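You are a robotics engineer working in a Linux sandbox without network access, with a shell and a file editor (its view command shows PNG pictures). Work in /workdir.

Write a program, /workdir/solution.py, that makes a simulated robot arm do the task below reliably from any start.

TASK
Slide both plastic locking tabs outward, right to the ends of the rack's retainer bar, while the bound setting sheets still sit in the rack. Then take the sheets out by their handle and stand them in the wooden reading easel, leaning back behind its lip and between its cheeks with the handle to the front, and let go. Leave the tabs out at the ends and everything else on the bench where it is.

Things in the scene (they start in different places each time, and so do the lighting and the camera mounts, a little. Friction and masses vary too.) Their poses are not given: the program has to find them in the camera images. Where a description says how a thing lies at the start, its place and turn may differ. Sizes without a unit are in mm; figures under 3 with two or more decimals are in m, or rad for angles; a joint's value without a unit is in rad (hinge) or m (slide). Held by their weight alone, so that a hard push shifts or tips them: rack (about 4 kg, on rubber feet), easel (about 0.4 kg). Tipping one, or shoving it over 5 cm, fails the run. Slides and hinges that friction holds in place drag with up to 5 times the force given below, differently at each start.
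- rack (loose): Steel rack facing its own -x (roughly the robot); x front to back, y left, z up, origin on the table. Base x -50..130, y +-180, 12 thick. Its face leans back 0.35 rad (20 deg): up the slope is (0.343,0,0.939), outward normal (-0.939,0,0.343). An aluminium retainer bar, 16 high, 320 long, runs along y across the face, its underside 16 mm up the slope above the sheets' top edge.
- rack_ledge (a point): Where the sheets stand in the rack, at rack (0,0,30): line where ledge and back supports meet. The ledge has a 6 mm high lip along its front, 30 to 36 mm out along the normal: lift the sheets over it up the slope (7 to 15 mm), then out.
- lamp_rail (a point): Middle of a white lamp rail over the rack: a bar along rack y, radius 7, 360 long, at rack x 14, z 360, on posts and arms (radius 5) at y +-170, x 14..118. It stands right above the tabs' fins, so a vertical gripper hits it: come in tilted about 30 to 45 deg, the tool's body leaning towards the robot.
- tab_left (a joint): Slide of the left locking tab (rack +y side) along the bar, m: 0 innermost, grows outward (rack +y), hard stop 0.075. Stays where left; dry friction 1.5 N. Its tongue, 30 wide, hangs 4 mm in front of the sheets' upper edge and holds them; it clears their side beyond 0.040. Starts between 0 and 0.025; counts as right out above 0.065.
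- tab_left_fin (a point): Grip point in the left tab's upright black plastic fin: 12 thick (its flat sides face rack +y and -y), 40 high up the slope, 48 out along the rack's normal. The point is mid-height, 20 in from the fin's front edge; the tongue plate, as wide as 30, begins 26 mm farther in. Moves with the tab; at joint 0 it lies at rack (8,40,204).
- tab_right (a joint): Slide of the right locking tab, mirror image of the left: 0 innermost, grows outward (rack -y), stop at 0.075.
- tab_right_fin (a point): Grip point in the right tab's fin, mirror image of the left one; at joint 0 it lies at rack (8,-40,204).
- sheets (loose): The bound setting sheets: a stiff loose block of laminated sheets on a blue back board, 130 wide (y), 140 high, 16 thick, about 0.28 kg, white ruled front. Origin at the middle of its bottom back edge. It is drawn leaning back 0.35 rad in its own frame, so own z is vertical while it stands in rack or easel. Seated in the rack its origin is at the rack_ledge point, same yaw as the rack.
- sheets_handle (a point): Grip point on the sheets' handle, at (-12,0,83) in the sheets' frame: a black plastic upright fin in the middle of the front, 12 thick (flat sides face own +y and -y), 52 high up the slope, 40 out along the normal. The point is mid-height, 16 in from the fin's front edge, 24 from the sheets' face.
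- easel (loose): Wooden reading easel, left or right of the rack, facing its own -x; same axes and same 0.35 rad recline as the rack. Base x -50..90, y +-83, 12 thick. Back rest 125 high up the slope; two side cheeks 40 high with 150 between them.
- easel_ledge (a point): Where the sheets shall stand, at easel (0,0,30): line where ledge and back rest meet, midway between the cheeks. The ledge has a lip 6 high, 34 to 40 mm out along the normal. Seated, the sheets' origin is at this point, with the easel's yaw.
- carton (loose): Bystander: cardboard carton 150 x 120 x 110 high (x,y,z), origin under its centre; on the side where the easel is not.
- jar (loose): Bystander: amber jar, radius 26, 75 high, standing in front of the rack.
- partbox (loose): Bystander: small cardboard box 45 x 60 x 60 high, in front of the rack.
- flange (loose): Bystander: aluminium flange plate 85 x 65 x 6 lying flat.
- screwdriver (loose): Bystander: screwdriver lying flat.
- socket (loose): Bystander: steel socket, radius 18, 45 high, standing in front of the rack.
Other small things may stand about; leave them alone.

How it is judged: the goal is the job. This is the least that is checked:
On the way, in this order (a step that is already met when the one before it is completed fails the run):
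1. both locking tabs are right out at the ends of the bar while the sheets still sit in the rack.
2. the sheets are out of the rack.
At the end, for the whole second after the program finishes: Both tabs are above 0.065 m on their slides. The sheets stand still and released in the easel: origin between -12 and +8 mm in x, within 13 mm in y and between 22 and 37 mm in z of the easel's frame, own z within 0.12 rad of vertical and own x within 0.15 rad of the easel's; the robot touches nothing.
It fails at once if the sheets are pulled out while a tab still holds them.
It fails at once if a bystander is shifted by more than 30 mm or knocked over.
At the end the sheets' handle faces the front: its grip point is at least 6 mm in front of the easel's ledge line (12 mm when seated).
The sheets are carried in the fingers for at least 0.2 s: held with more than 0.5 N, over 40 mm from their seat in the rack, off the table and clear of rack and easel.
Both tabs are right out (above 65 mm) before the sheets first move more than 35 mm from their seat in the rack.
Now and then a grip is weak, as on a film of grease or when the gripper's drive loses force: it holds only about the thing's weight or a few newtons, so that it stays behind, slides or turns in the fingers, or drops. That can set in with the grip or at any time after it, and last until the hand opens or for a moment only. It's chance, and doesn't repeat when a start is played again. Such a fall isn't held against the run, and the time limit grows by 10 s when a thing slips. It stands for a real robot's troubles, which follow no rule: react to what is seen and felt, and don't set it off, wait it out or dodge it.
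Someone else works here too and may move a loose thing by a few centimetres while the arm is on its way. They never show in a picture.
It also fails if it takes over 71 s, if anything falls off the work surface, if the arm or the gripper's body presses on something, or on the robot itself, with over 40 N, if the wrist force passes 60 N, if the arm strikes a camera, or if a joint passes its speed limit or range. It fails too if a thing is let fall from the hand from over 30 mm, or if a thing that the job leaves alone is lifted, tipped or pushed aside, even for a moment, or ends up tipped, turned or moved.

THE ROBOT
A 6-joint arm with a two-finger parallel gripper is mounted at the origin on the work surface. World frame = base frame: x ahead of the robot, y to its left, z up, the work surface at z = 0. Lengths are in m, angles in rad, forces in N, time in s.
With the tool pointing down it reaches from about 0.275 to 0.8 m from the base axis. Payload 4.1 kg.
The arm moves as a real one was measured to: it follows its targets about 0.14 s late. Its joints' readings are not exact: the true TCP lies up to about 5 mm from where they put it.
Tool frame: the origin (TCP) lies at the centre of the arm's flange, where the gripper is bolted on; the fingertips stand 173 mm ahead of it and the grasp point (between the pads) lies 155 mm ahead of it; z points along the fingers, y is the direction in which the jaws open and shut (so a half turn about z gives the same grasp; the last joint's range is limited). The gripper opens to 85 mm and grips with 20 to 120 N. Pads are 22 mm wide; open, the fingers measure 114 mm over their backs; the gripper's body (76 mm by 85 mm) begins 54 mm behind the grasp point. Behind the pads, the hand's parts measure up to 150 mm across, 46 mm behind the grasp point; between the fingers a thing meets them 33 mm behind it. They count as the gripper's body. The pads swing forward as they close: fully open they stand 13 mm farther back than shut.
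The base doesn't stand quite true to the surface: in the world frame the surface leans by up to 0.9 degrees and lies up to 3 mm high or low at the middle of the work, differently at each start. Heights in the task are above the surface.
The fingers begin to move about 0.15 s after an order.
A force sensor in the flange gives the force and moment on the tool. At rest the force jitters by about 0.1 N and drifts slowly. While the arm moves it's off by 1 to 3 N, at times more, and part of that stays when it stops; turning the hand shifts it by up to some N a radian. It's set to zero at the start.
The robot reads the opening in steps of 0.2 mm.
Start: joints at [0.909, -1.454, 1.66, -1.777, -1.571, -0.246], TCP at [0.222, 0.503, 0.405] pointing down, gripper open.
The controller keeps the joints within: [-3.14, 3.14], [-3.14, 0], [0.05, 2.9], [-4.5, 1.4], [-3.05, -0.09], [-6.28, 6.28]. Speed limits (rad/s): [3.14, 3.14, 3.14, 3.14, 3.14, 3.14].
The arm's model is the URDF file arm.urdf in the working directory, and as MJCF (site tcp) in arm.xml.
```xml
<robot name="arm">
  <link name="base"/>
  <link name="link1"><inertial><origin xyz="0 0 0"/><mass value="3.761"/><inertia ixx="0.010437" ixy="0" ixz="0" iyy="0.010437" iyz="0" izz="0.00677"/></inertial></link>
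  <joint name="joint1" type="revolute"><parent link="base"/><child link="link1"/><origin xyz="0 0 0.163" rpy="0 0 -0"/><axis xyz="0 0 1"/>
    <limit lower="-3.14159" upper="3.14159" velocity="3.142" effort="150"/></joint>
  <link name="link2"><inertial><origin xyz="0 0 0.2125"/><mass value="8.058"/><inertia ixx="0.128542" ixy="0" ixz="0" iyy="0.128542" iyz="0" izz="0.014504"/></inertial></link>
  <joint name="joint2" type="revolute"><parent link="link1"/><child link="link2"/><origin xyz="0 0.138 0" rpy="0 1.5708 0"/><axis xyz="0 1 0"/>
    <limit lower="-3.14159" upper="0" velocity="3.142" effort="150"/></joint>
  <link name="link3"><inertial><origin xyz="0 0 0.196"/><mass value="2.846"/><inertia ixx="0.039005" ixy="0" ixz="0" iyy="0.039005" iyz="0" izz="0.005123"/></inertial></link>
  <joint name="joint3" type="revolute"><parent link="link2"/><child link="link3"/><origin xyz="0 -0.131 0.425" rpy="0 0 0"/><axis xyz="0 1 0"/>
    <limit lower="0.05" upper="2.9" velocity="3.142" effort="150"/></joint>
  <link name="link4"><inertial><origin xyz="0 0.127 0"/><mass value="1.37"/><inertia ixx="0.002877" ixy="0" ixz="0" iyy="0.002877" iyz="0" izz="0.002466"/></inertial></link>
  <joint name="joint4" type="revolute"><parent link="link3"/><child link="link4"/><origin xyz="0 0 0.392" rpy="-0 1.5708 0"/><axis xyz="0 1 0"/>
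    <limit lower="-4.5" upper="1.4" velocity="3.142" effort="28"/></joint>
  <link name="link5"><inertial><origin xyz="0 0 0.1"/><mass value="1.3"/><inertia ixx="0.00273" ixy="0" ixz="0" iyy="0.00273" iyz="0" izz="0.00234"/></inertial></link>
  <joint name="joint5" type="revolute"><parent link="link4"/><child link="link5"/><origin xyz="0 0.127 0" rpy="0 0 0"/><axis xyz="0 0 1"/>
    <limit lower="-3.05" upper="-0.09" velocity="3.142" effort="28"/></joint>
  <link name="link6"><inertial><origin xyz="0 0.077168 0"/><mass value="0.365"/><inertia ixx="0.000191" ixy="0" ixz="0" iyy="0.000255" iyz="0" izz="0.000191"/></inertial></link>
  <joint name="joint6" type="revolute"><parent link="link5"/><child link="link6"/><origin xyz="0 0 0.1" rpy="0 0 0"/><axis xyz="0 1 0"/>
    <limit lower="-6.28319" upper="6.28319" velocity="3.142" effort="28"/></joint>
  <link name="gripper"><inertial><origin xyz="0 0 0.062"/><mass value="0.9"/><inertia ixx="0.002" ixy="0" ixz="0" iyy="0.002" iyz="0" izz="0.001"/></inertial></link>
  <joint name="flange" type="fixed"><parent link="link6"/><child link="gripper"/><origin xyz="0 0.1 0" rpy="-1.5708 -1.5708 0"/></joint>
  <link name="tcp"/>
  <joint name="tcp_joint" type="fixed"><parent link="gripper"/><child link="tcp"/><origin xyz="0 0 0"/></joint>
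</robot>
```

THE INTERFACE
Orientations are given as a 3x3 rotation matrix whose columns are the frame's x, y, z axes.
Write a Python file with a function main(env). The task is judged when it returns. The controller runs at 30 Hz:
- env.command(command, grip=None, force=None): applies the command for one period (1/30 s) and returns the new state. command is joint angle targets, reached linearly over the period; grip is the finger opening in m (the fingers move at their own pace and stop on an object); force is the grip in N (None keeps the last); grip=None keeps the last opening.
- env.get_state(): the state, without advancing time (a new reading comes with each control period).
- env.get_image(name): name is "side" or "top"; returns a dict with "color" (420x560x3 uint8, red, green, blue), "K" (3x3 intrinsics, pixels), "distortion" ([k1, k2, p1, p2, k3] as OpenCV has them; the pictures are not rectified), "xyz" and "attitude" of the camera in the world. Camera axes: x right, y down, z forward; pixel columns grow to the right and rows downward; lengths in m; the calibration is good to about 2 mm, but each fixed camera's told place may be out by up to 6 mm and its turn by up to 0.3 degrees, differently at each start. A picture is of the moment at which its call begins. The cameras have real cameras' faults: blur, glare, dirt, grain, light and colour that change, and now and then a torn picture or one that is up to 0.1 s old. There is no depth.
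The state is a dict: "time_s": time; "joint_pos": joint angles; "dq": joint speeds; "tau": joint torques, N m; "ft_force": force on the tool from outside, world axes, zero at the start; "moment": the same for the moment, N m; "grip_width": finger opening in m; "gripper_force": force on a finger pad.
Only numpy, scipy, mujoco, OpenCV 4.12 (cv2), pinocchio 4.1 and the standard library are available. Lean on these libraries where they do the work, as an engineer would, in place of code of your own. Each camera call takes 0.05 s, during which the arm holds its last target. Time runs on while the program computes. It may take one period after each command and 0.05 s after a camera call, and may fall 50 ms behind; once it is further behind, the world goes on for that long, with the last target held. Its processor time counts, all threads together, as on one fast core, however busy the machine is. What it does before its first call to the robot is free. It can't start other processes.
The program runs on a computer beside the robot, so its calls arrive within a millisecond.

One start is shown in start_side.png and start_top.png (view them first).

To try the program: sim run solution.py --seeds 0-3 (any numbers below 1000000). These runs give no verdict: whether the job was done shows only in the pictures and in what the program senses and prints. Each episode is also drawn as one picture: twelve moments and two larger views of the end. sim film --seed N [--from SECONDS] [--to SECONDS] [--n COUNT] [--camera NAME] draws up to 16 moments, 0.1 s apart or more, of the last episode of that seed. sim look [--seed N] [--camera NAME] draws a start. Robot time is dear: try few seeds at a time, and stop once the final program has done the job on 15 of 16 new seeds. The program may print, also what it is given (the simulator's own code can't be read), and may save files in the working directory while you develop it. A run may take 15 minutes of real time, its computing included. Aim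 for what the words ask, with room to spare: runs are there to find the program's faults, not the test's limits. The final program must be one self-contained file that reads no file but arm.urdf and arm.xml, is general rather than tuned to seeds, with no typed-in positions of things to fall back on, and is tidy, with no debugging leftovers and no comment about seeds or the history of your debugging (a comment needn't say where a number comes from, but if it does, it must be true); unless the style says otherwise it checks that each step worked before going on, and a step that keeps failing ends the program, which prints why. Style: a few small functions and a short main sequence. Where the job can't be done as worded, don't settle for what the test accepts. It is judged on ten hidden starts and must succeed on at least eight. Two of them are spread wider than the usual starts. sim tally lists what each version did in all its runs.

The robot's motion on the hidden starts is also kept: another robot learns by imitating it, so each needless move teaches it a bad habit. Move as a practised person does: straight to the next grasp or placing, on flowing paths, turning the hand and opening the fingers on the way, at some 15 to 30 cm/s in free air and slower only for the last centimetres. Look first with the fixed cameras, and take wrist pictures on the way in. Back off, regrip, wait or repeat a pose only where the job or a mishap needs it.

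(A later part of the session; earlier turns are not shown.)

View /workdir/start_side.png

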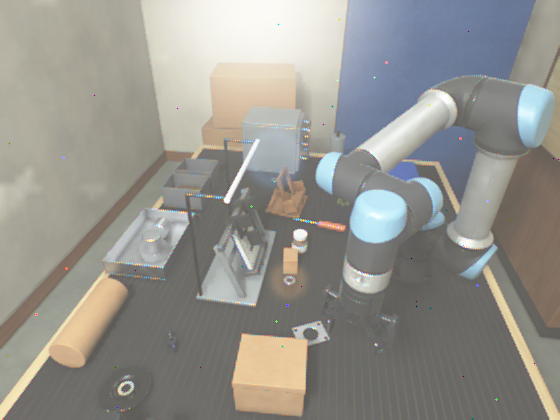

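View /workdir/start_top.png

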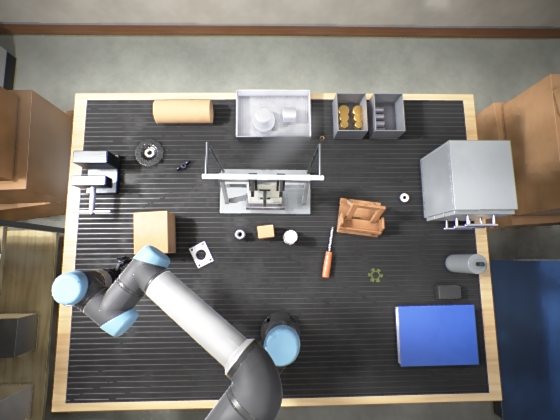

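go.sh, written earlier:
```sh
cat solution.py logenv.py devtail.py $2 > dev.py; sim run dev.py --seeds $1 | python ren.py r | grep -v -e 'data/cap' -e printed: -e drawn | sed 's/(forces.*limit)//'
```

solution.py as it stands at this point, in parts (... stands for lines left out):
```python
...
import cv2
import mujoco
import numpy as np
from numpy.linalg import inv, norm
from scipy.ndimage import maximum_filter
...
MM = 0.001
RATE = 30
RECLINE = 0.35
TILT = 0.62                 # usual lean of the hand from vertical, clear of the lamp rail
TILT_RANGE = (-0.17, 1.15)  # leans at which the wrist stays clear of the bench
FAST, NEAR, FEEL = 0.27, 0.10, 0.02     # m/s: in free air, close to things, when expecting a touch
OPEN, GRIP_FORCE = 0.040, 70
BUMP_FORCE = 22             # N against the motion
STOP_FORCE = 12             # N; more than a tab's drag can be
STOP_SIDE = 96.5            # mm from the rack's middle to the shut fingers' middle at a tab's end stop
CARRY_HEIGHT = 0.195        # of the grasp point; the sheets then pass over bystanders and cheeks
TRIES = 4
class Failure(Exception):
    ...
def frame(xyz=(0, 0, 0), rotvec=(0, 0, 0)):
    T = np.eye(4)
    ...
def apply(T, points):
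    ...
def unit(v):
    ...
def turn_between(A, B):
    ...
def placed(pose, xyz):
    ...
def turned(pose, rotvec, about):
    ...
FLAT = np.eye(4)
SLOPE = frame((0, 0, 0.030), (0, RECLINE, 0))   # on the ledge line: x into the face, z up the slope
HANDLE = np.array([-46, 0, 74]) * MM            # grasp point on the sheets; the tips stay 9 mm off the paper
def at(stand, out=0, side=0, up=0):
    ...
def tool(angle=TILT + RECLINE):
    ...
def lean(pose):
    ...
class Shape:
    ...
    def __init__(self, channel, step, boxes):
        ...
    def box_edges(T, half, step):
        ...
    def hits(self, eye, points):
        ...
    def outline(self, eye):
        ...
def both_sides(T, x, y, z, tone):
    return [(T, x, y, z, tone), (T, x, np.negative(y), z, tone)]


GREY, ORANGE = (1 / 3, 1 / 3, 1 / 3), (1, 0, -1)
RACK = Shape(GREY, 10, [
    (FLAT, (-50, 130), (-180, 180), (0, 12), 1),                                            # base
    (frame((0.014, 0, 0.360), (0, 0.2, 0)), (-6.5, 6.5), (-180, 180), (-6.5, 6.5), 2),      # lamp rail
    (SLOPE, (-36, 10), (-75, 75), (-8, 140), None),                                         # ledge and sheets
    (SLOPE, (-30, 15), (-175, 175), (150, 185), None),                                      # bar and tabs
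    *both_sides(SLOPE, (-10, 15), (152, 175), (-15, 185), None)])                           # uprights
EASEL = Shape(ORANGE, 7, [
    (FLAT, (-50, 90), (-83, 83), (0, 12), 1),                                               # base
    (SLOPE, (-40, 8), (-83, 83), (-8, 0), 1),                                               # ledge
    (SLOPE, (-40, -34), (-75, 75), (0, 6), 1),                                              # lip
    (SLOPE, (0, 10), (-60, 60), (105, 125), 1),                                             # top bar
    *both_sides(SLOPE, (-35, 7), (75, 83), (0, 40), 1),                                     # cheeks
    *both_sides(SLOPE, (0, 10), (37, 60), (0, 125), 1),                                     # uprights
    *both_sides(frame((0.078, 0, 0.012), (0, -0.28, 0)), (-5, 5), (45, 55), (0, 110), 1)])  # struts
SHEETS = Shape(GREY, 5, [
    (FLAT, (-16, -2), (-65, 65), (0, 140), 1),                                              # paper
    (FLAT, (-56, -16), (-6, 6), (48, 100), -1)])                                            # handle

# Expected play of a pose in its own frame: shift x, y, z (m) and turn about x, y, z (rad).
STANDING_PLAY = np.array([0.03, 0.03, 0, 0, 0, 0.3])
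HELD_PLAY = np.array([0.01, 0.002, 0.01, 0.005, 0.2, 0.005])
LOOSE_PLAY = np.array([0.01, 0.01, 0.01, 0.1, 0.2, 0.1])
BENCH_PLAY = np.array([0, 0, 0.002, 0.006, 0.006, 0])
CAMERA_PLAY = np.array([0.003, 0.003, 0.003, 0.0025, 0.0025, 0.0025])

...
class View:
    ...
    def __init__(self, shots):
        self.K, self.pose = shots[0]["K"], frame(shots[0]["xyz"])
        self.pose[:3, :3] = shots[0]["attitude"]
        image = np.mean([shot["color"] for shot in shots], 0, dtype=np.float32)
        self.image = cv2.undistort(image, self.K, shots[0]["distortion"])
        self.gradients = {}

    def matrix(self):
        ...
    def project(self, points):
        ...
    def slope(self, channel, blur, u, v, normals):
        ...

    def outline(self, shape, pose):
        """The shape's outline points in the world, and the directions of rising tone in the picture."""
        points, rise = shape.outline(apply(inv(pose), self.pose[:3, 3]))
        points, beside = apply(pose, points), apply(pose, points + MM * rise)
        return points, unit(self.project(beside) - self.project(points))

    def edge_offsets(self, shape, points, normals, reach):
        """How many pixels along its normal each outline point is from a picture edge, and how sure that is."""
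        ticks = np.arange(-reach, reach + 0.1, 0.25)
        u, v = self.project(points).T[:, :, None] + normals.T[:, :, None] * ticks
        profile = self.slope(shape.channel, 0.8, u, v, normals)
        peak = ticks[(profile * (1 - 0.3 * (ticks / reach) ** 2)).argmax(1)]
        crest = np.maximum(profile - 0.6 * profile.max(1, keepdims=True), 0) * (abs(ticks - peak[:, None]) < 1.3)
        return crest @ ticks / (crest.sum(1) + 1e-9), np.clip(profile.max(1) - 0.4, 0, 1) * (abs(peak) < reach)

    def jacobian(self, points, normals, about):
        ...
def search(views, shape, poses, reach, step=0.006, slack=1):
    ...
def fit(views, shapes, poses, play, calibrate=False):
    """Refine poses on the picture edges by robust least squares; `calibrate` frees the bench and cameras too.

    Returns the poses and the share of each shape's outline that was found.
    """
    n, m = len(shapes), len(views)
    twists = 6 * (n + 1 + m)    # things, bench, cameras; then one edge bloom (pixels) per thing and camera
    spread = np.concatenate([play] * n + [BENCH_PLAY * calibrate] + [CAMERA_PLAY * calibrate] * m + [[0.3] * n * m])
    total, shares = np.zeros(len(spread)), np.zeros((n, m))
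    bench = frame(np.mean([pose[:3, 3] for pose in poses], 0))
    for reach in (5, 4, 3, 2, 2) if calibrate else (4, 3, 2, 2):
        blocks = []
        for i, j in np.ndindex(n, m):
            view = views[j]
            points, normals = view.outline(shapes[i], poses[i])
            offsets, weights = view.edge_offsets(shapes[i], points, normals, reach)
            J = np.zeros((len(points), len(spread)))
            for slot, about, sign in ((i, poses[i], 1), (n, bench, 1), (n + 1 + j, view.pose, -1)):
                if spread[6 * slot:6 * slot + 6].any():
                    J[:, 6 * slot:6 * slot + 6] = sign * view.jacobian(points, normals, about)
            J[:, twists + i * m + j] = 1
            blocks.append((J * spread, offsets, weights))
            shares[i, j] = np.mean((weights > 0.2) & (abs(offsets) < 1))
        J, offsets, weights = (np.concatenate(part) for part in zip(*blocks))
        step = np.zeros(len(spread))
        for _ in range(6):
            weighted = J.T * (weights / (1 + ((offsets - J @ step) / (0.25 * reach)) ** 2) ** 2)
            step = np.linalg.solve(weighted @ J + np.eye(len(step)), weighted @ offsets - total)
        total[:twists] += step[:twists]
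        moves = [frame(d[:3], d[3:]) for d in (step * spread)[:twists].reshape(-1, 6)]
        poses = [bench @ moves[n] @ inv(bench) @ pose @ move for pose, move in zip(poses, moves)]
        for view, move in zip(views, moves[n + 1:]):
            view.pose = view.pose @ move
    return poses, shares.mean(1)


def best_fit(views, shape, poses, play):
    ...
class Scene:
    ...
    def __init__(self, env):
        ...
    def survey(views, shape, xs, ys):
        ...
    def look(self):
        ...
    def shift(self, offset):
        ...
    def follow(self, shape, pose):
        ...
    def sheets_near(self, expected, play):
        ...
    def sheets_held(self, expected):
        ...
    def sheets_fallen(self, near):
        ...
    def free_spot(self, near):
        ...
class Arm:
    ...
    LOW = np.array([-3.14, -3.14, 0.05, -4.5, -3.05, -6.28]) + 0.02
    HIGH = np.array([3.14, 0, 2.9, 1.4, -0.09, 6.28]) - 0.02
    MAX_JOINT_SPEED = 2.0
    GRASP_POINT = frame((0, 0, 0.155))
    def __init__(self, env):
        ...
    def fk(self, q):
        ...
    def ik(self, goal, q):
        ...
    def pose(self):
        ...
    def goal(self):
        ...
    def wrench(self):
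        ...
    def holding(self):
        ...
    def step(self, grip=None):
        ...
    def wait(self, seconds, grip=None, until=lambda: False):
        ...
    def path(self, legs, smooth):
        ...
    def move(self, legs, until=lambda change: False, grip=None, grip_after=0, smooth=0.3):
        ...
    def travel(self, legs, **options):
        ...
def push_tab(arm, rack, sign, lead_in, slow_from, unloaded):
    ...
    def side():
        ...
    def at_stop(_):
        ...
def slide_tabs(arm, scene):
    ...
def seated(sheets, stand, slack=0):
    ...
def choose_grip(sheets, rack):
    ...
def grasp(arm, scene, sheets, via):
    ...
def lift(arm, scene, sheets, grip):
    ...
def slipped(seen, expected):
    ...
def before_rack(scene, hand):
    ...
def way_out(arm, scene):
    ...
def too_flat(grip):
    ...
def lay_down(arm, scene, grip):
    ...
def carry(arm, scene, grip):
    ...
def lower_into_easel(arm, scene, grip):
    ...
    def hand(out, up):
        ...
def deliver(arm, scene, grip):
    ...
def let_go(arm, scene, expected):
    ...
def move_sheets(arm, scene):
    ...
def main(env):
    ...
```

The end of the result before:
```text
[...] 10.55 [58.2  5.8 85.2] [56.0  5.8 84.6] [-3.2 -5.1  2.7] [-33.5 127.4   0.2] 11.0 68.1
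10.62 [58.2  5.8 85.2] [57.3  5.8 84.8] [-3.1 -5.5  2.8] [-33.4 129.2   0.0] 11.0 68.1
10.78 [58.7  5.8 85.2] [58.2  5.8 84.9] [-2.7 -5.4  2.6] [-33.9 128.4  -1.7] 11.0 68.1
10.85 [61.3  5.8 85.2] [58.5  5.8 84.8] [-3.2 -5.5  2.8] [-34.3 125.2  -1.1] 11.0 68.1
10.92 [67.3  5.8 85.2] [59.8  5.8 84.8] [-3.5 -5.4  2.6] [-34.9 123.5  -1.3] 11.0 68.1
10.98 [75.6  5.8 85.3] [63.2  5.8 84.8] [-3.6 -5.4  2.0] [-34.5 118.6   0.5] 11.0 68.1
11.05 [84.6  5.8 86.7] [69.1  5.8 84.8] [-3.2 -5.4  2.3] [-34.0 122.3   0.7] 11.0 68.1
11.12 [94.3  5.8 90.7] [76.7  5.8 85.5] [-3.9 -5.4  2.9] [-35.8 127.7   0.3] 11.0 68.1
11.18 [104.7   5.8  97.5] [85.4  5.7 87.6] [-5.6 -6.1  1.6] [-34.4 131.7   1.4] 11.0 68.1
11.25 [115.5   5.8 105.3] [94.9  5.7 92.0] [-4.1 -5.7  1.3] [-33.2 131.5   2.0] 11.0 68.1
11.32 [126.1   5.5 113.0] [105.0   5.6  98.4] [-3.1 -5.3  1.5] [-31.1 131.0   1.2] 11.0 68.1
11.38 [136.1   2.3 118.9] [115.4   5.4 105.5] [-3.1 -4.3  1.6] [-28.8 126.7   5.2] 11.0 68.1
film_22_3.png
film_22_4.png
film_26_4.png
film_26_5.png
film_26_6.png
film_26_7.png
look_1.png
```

```bash
cd /workdir; cat > t3.py <<'E'
from solution import *
import pickle,sys
def six(T): return np.r_[T[[0,2],3]*1000,cv2.Rodrigues(T[:3,:3])[0][1]*57.3].round(1)
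for s in sys.argv[1:]:
    rows,imgs,(R,E,P0,P1)=pickle.load(open(f'data/r{s}.pkl','rb'))
    im=imgs[4:]; o=[]
    S=at(R); F=frame((0,0,.012))@S@frame((-.008,0,0))
    for k,T in((1,S),(2,F)):
        V=[View([im[2*k+j][2]]) for j in(0,1)]; V[0].pose=P0; V[1].pose=P1
        sh,P=best_fit(V,SHEETS,[T],HELD_PLAY); o+=[six(inv(T)@P),round(sh,2)]
    print(s,*o,(o[2]-o[0]).round(1))
E
python t3.py 4 5 6 7; bash go.sh 8-13;  python t3.py 8 9 10 11 12 13
```

```text
4 [ 1.3 -0.4 -1.7] 0.82 [-3.4 -7.6  3.7] 0.67 [-4.7 -7.2  5.4]
5 [ 3.2 -2.7 -3. ] 0.58 [-2.4  1.8 -1.8] 0.53 [-5.6  4.5  1.2]
6 [ 2.1 -2.7 -1.3] 0.84 [ 2.4 -3.7 -1.3] 0.73 [ 0.3 -1.   0. ]
7 [ 0.7 -0.4 -0.7] 0.83 [ 2.3 -3.7 -0.6] 0.74 [ 1.6 -3.3  0.1]
seed 8: ran (17.18 s, 0.25 s of it while the program computed)
  peaks : {'wrist_N': 16.39, 'joint_speed': 0.26}; upsets: ['easel was moved 16 mm at 12.7 s']
      0.5 __init__ ([555.4, 77.6, 0.7, 0.1, 0.3, 5.0], [463.9, -310.1, 0.8, 0.0, 0.3, -5.3])
      5.5 push_tab 106.2
      7.3 push_tab -86.4
      10.5 sheets_held ([4.0, 1.3, -3.9, -0.0, -1.8, 0.0], 0.76)
      13.1 follow ('easel', [-14.3, 8.7, -0.1, 0.0, 0.0, -1.0], 0.56)
      13.1 sheets_held ([-0.9, 1.8, -3.1, 0.0, -0.4, -0.0], 0.83)
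      14.8 lower_into_easel (True, [-4.0, 0.1, -1.0, 0.0, -1.7, 0.0])
      15.9 sheets_near ([-1.0, -1.5, 0.5, -1.1, 0.5, 0.1], 0.85)
    Done: both tabs are out and the sheets stand in the easel.
seed 9: ran (17.05 s, 0.42 s of it while the program computed)
  peaks : {'wrist_N': 16.81, 'joint_speed': 0.23}; upsets: ['easel was moved 22 mm at 12.3 s']
      0.5 __init__ ([592.9, -7.1, -1.0, 0.1, 0.5, 4.9], [444.9, -338.9, 0.2, -0.0, 0.5, -9.4])
      5.3 push_tab 95.8
      7.1 push_tab -96.2
      10.3 sheets_held (None, 0.42)
      12.8 follow ('easel', [-16.2, -15.9, -0.2, -0.0, -0.0, 0.0], 0.5)
      12.9 sheets_held ([0.7, 3.7, -3.4, 0.1, -0.2, -0.1], 0.64)
      14.6 lower_into_easel (True, [-4.0, 0.1, -1.1, 0.0, -1.7, 0.0])
      15.8 sheets_near ([2.3, -2.5, -2.2, -0.4, -0.6, -0.4], 0.7)
    Done: both tabs are out and the sheets stand in the easel.
seed 10: ran (17.06 s, 0.42 s of it while the program computed)
  peaks : {'wrist_N': 16.17, 'joint_speed': 0.33}
      0.6 __init__ ([522.3, -22.8, -1.3, 0.2, 0.6, -6.2], [400.5, 361.6, 1.7, 0.2, 0.6, -4.2])
      5.4 push_tab 97.0
      7.2 push_tab -95.2
      10.3 sheets_held ([2.9, -1.1, -3.7, 0.1, -1.2, 0.0], 0.79)
      13.1 sheets_held ([3.0, -0.5, 0.5, 0.0, 0.1, 0.0], 0.75)
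      14.6 lower_into_easel (True, [-4.0, -0.1, -1.1, -0.0, -1.7, -0.0])
      15.8 sheets_near ([1.1, -0.8, -0.6, 0.4, -0.7, 1.3], 0.78)
    Done: both tabs are out and the sheets stand in the easel.
seed 11: ran (16.94 s, 0.38 s of it while the program computed)
  peaks : {'wrist_N': 14.38, 'joint_speed': 0.3}
      0.5 __init__ ([503.0, -7.6, 0.1, -0.1, -0.2, -7.9], [488.3, 350.6, -0.5, -0.1, -0.2, -0.3])
      5.4 push_tab 100.3
      7.1 push_tab -91.4
      10.4 sheets_held ([1.8, 1.0, -0.8, 0.0, -1.3, -0.0], 0.62)
      12.9 sheets_held (None, 0.4)
      14.5 lower_into_easel (True, [-4.0, -0.1, -2.6, -0.0, -1.7, -0.0])
      15.6 follow ('easel', [-1.5, 0.3, 0.0, 0.0, -0.0, -0.3], 0.58)
      15.6 sheets_near ([-0.2, -1.9, 2.0, -0.8, -0.2, 1.2], 0.54)
    Done: both tabs are out and the sheets stand in the easel.
seed 12: ran (16.76 s, 0.59 s of it while the program computed)
  peaks : {'wrist_N': 16.71, 'joint_speed': 0.31}
      0.6 __init__ ([444.7, 102.6, 0.9, -0.1, -0.4, -5.4], [416.3, 446.6, -0.2, -0.2, -0.4, 0.8])
      4.9 push_tab 96.5
      6.6 push_tab -95.7
      9.9 sheets_held (None, 0.44)
      12.5 sheets_held ([0.2, -1.3, -2.9, 0.1, 1.1, 0.0], 0.6)
      14.3 lower_into_easel (True, [-4.0, -0.1, -6.1, -0.0, -1.7, -0.0])
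      15.5 sheets_near ([-0.2, 0.1, -0.3, -0.2, -0.3, 0.8], 0.54)
    Done: both tabs are out and the sheets stand in the easel.
seed 13: ran (20.47 s, 0.77 s of it while the program computed)
  peaks : {'wrist_N': 14.35, 'joint_speed': 0.28}; upsets: ['easel was moved 32 mm at 11.7 s']
      0.4 __init__ ([582.8, -6.2, -0.1, 0.1, 0.4, -4.0], [505.3, 347.2, 1.4, 0.2, 0.4, 6.6])
      5.4 push_tab 99.0
      7.1 push_tab -93.0
      10.3 sheets_held ([5.3, -0.6, -4.2, 0.0, -2.3, 0.0], 0.56)
      12.9 follow ('easel', [-19.3, -24.6, -0.1, -0.0, -0.0, -0.2], 0.54)
      12.9 sheets_held ([6.8, -9.1, -8.8, 0.0, -0.1, 0.0], 0.56)
    The sheets have moved in the fingers.
      13.9 sheets_held ([-5.5, 1.2, 1.0, -0.0, 1.7, 0.0], 0.64)
      15.9 lower_into_easel (True, [-4.1, -0.1, -8.2, -0.0, -1.7, -0.0])
      17.0 sheets_near ([-4.3, 9.9, 7.8, 0.1, 0.7, 2.4], 0.57)
      19.2 sheets_fallen ([-119.3, 330.9, 35.3, 1.0, 21.2, 13.7], 0.59)
    Done: both tabs are out and the sheets stand in the easel.
6 run
8 [ 4.4 -3.9 -2. ] 0.77 [ 4.  -3.9 -1.8] 0.76 [-0.4  0.   0.2]
9 [ 3.9 -5.8 -3. ] 0.5 [ 1.4 -0.5 -2.1] 0.42 [-2.5  5.3  0.9]
10 [ 2.2 -1.  -2.1] 0.84 [ 2.9 -3.7 -1.2] 0.79 [ 0.7 -2.7  0.9]
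11 [ 2.   1.4 -2.8] 0.73 [ 1.8 -0.9 -1.3] 0.61 [-0.2 -2.3  1.5]
12 [ 5.6 -0.3 -3. ] 0.45 [ 2.5 -2.1 -2.4] 0.42 [-3.1 -1.8  0.6]
13 [ 3.9 -3.8 -2.6] 0.51 [-0.5  0.8 -2. ] 0.5 [-4.4  4.6  0.6]
```

```bash
cd /workdir; cat > show.py <<'E'
from solution import *
import pickle,sys
class D:
    def get_state(s): return {'joint_pos':np.zeros(6)}
a=Arm(D()); out=[]
for arg in sys.argv[1:]:
    s,ks=arg.split(':'); rows,imgs,(R,E,P0,P1)=pickle.load(open(f'data/r{s}.pkl','rb')); im=imgs[4:]; row=[]
    for k in map(int,ks.split(',')):
        for j in(0,1):
            v=View([im[2*k+j][2]]); c=np.round(v.project(a.fk(im[2*k][1]['joint_pos'])[:3,3]+[.02,0,-.03])).astype(int)
            p=np.pad(v.image,((60,60),(60,60),(0,0)))[c[1]+20:c[1]+100,c[0]+20:c[0]+100]
            row.append(cv2.resize(p.astype('u1'),None,fx=4,fy=4,interpolation=cv2.INTER_CUBIC))
    out.append(np.hstack(row))
cv2.imwrite('/tmp/a.png',np.vstack(out)[:,:,::-1])
E
python show.py 13:2,3,5 9:2,3,4 12:2,3,4 11:2,3,4 5:2,3,4
```

View /tmp/a.png

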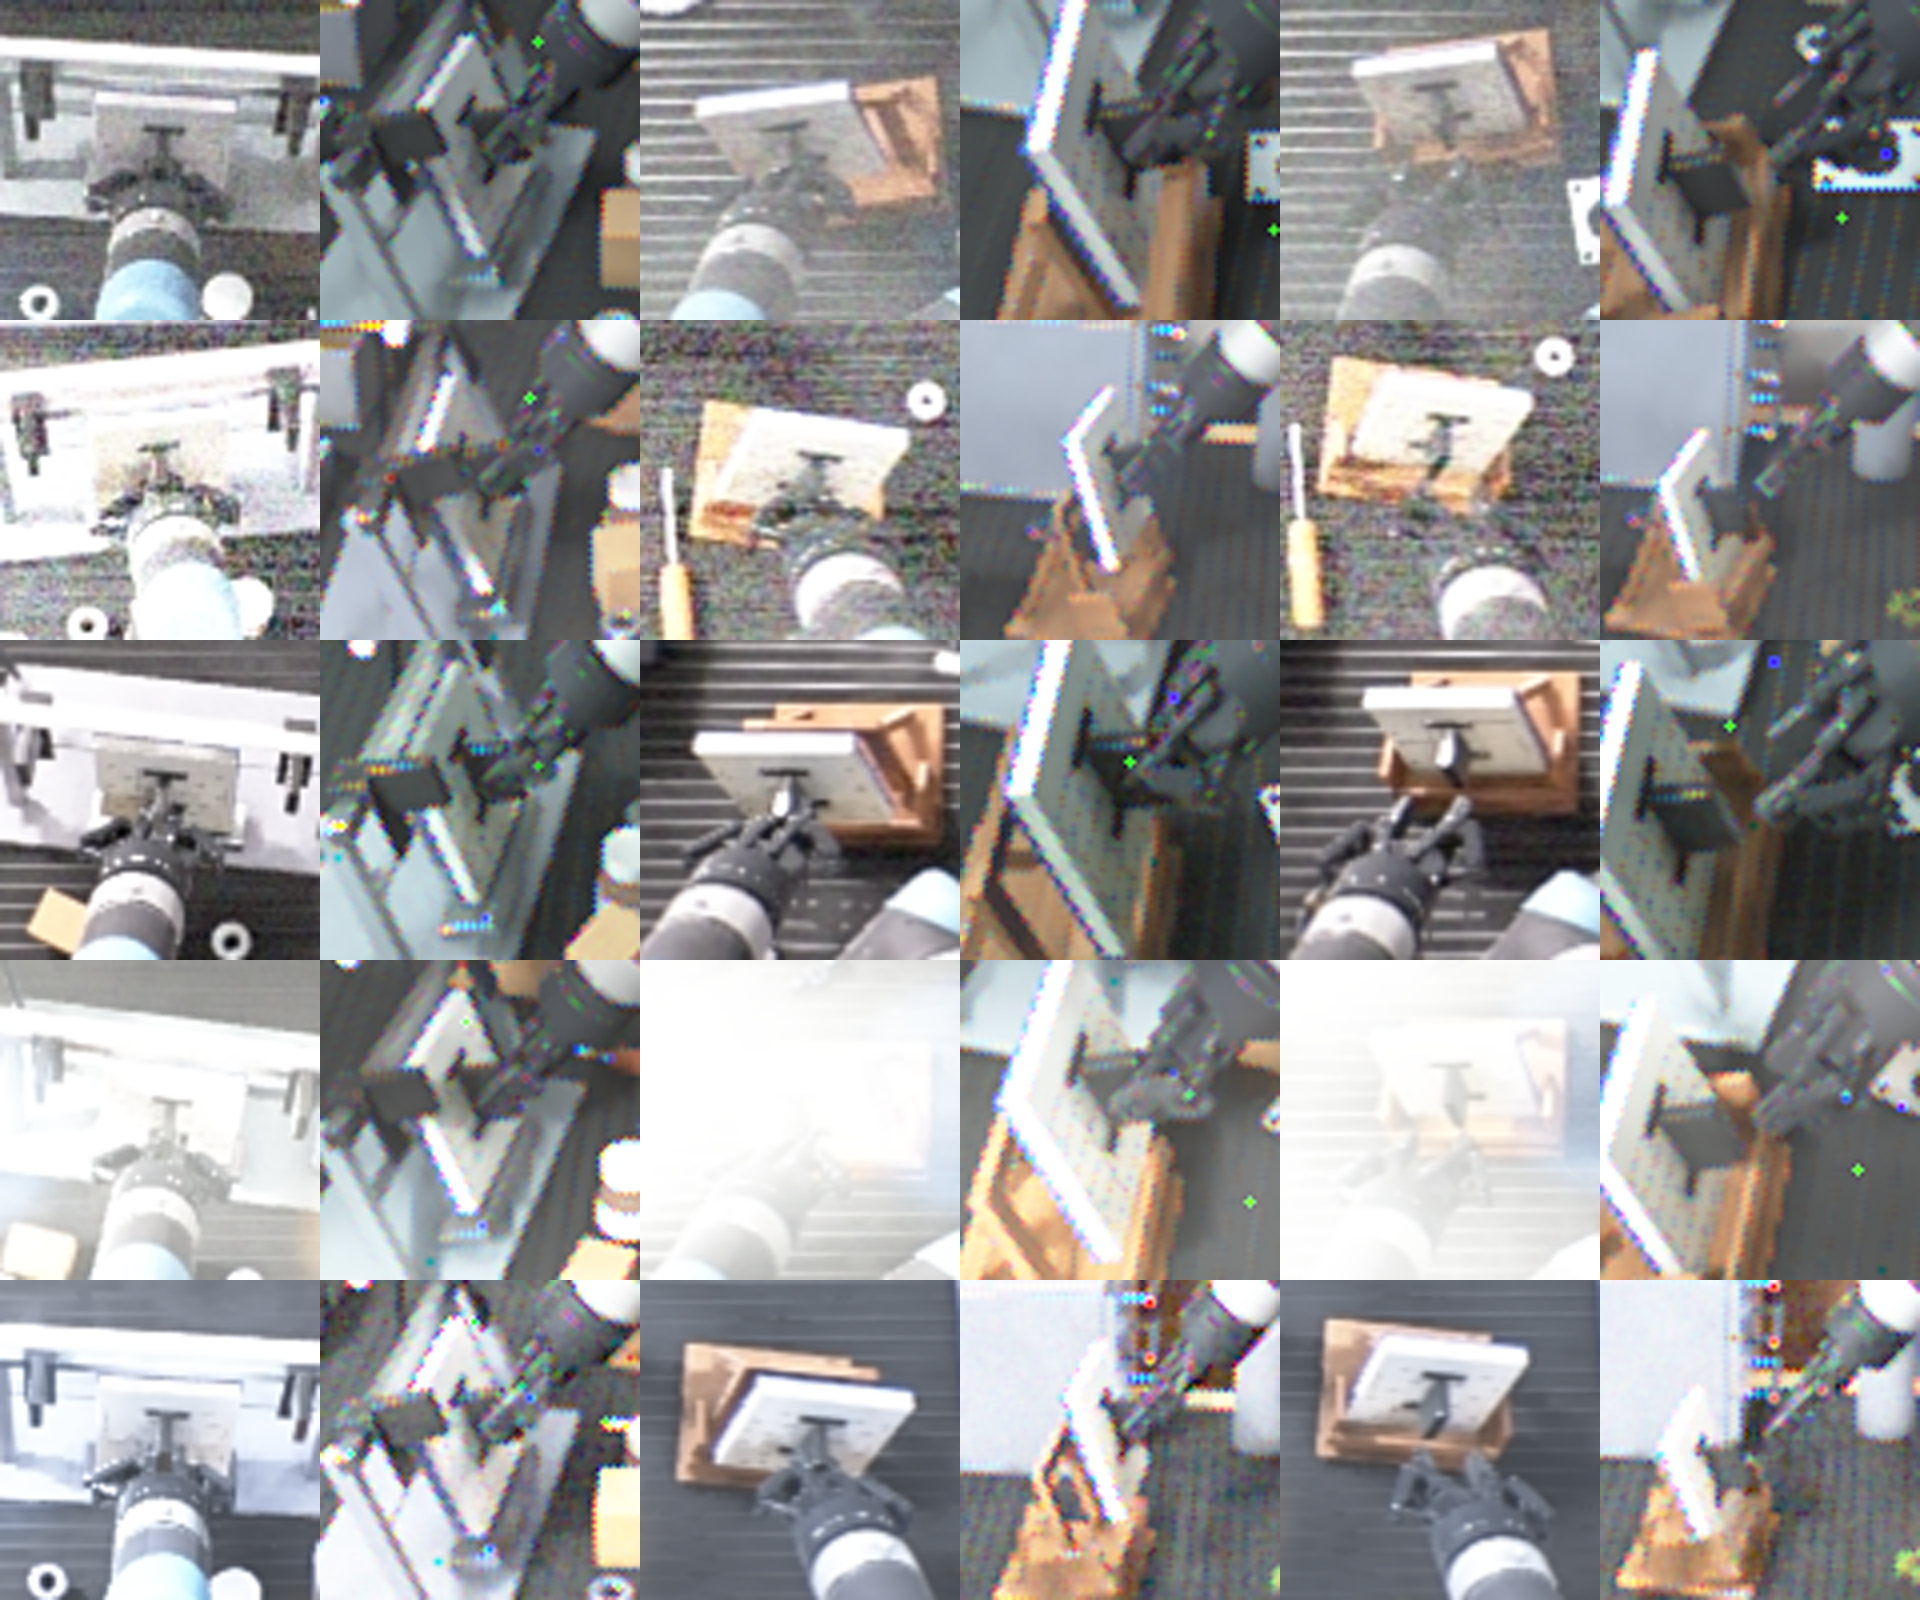

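```bash
cd /workdir; python - <<'E'
s=open('solution.py').read()
s=s.replace('''    (SLOPE, (-36, 10), (-75, 75), (-8, 140), None),                                         # ledge and sheets
    (SLOPE, (-30, 15), (-175, 175), (150, 185), None),                                      # bar and tabs
''','''    (SLOPE, (-36, -30), (-75, 75), (-8, 6), None),                                          # lip
    (SLOPE, (2, 10), (-75, 75), (-8, 140), None),                                           # back supports
    (SLOPE, (-20, 15), (-175, 175), (156, 172), None),                                      # bar
    *both_sides(SLOPE, (-28, 0), (98, 132), (120, 188), None),                              # tongues, slid out
    *both_sides(SLOPE, (-74, -24), (107, 123), (144, 188), None),                           # fins, slid out
''')
s=s.replace('''# Expected play''','''HAND = Shape(GREY, 0, [
    (FLAT, (-13, 13), (-32, 32), (-30, 18), None),                                          # fingers
    (FLAT, (-22, 22), (-68, 68), (-100, -30), None),                                        # linkage
    (FLAT, (-45, 45), (-45, 45), (-310, -54), None)])                                       # body and wrist

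# Expected play''')
s=s.replace('''        self.gradients = {}
''','''        self.gradients, self.things = {}, {}
''')
s=s.replace('''    def edge_offsets(''','''    def unhidden(self, shape, points):
        """Which of the shape's points the other known things leave in sight."""
        seen = np.ones(len(points), bool)
        for other, pose in self.things.items():
            if other is not shape:
                seen &= other.hits(apply(inv(pose), self.pose[:3, 3]), apply(inv(pose), points)).min(0) > 0.99
        return seen

    def edge_offsets(''')
s=s.replace('''            J = np.zeros((len(points), len(spread)))
''','''            seen = view.unhidden(shapes[i], points)
            J = np.zeros((len(points), len(spread)))
''').replace('''offsets, weights))
            shares[i, j] = np.mean((weights > 0.2) & (abs(offsets) < 1))''','''offsets, weights * seen))
            shares[i, j] = np.sum(seen & (weights > 0.2) & (abs(offsets) < 1)) / max(seen.sum(), len(seen) / 3)''')
open('solution.py','w').write(s)
E
cat > t4.py <<'E'
from solution import *
import solution as so
import pickle,sys
np.set_printoptions(precision=1,suppress=True,linewidth=200,floatmode='fixed')
def six(T): return np.r_[T[:3,3]*1000,cv2.Rodrigues(T[:3,:3])[0][1]*57.3]
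class D:
    def get_state(s): return {'joint_pos':np.zeros(6)}
a=Arm(D()); cases=[]
moved={8:(-14.3,8.7,-1),9:(-16.2,-15.9,0),13:(-19.3,-24.6,-.2)}
bias={5:5,6:5.7,7:4.3,8:9.9,9:-.2,10:.9,11:4.5,12:.4,13:3}
for s in bias:
    rows,imgs,(R,E,P0,P1)=pickle.load(open(f'data/r{s}.pkl','rb')); im=imgs[4:]
    if s in moved: x,y,t=moved[s]; E=E@frame((x/1e3,y/1e3,0),(0,0,t/57.3))
    B=frame(R[:3,1]*bias[s]/1e3); R,E,P0,P1=B@R,B@E,B@P0,B@P1
    for kind,k in((0,1),(1,2),(2,3),(3,5 if s==13 else 4)):
        V=[View([im[2*k+j][2]]) for j in(0,1)]; V[0].pose=P0; V[1].pose=P1
        H=a.fk(im[2*k][1]['joint_pos'])
        T=[at(R),frame((0,0,.012))@at(R)@frame((-.008,0,0)),H@inv(frame(HANDLE)@tool()),at(E,2)][kind]
        cases.append((s,kind,V,T,{RACK:R,EASEL:E,HAND:H}))
def ev(name,shape,block=True,play=np.array([.01,.0003,.01,0,.2,0]),verbose=False):
    rng=np.random.default_rng(0); res=[[],[],[],[]]; sh=[[],[],[],[]]
    for s,kind,V,T,things in cases:
        for v in V: v.things=things if block else {}
        for r in range(3):
            T0=T@frame(rng.uniform(-1,1,3)*[.005,0,.005]*(r>0)); 
            share,P=best_fit(V,shape,[T0],play if kind<3 else LOOSE_PLAY); res[kind].append(six(inv(T)@P)); sh[kind].append(share)
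            if verbose and r==0: print(s,kind,res[kind][-1],round(share,2))
    print(name)
    for r,q in zip(res,sh): r=np.array(r); print('   mean',r.mean(0),'sd',r.std(0),'max',abs(r).max(0),'share %.2f min %.2f'%(np.mean(q),min(q)))
def mk(ch,rim=True,ribs=True,back=-2,ht=-1):
    B=[(FLAT,(-15.8,back),(-65,65),(0,140),2 if rim else 1),(FLAT,(-56,-16),(-6,6),(48,100),ht)]
    if rim: B+=[(FLAT,(-16,-15.8),(-65,65),(0,140),1)]
    if ribs: B+=[(FLAT,(-19,-16),(-18,18),(u,u+5),ht) for u in(43,100)]
    return Shape(ch,5,B)
if __name__=='__main__':
    ev('old',SHEETS,False); ev('block',SHEETS)
    ev('rim',mk(GREY,ribs=False)); ev('rim ribs',mk(GREY)); ev('blue',mk((-.2,.6,.6))); ev('blue h0',mk((-.2,.6,.6),ht=0)); ev('blue norim',mk((-.2,.6,.6),rim=False))
E
python t4.py
```

```text
old
   mean [ 2.4 -0.0 -1.9 -2.0] sd [2.2 0.1 2.1 1.2] max [5.6 0.2 5.1 3.1] share 0.67 min 0.36
   mean [ 1.7  0.0 -1.9 -1.6] sd [1.8 0.1 2.0 0.5] max [4.7 0.2 4.5 2.4] share 0.61 min 0.41
   mean [ 1.1  0.0 -2.7  0.2] sd [1.7 0.1 2.7 0.8] max [4.5 0.2 6.5 2.0] share 0.66 min 0.38
   mean [ 1.8  0.1  1.2 -0.2] sd [2.6 4.1 3.0 0.8] max [ 7.2 10.0  7.8  2.1] share 0.68 min 0.51
block
   mean [ 1.4 -0.0 -0.6 -0.8] sd [2.3 0.1 1.9 1.5] max [6.1 0.2 5.9 3.3] share 0.69 min 0.37
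   mean [ 1.3  0.0 -1.4 -1.3] sd [2.1 0.1 2.4 1.1] max [4.3 0.1 5.0 2.5] share 0.73 min 0.46
   mean [ 0.7  0.0 -3.0  0.4] sd [2.0 0.1 2.6 1.2] max [4.9 0.1 7.1 4.8] share 0.74 min 0.33
   mean [ 1.9  0.3  1.1 -0.2] sd [2.5 4.3 2.8 0.8] max [ 7.0 10.0  7.6  2.1] share 0.71 min 0.53
rim
   mean [ 0.7  0.0  0.3 -0.4] sd [1.9 0.2 2.7 1.5] max [4.6 0.3 7.9 3.1] share 0.58 min 0.32
   mean [ 1.3  0.0 -1.7 -1.3] sd [2.1 0.1 2.3 1.0] max [4.9 0.2 5.3 3.1] share 0.63 min 0.32
   mean [ 0.4  0.0 -3.6  0.5] sd [1.8 0.1 2.9 1.2] max [4.9 0.2 8.1 4.1] share 0.62 min 0.32
   mean [ 2.8  0.4  0.1 -1.0] sd [2.4 3.8 2.1 1.0] max [ 7.2 10.5  3.2  2.4] share 0.63 min 0.48
rim ribs
   mean [ 0.4  0.0  0.3 -0.3] sd [1.5 0.2 1.6 1.3] max [3.9 0.3 5.0 3.0] share 0.59 min 0.34
   mean [ 1.2 -0.0 -1.5 -1.2] sd [1.7 0.1 2.3 0.8] max [4.1 0.3 5.2 2.3] share 0.64 min 0.44
   mean [ 0.3  0.0 -3.5  0.5] sd [1.8 0.1 3.0 1.2] max [5.0 0.2 7.9 4.3] share 0.63 min 0.30
   mean [ 2.3  0.5  0.6 -0.7] sd [2.0 3.7 2.1 0.8] max [ 6.2 10.4  3.3  1.8] share 0.65 min 0.50
blue
   mean [ 1.0  0.0 -0.1 -0.4] sd [1.7 0.2 1.5 1.2] max [5.3 0.3 4.8 3.0] share 0.58 min 0.32
   mean [ 1.7 -0.0 -1.8 -1.4] sd [1.9 0.1 2.3 0.8] max [4.0 0.3 5.1 2.3] share 0.63 min 0.42
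   mean [ 1.4  0.0 -3.3  0.4] sd [2.2 0.1 3.0 1.2] max [6.4 0.2 8.7 5.5] share 0.63 min 0.25
   mean [ 2.7  0.7  0.5 -0.6] sd [2.4 3.6 2.2 1.0] max [6.9 9.7 3.4 2.4] share 0.66 min 0.53
blue h0
   mean [ 0.6  0.0  0.4 -0.5] sd [1.5 0.2 1.3 1.2] max [3.6 0.3 3.3 3.0] share 0.58 min 0.32
   mean [ 1.6 -0.0 -1.8 -1.4] sd [1.9 0.1 2.3 0.8] max [4.0 0.3 5.0 2.3] share 0.63 min 0.42
   mean [ 1.5  0.0 -3.5  0.4] sd [2.2 0.1 3.3 1.2] max [ 6.4  0.2 10.2  5.5] share 0.63 min 0.25
   mean [ 2.4  0.9  0.8 -0.5] sd [2.2 3.5 1.9 1.0] max [6.5 9.7 3.4 2.5] share 0.67 min 0.53
blue norim
   mean [ 1.3 -0.0 -0.5 -0.3] sd [2.0 0.1 1.7 1.3] max [5.6 0.2 6.4 5.1] share 0.68 min 0.38
   mean [ 1.5  0.0 -1.7 -1.3] sd [2.0 0.1 2.3 0.9] max [3.9 0.1 5.1 2.4] share 0.73 min 0.43
   mean [ 2.0  0.0 -2.6  0.3] sd [1.8 0.1 2.9 0.6] max [5.1 0.1 7.6 1.9] share 0.76 min 0.37
   mean [1.6 0.4 1.1 0.2] sd [2.5 3.9 2.7 0.6] max [6.6 9.6 6.8 1.0] share 0.75 min 0.64
```

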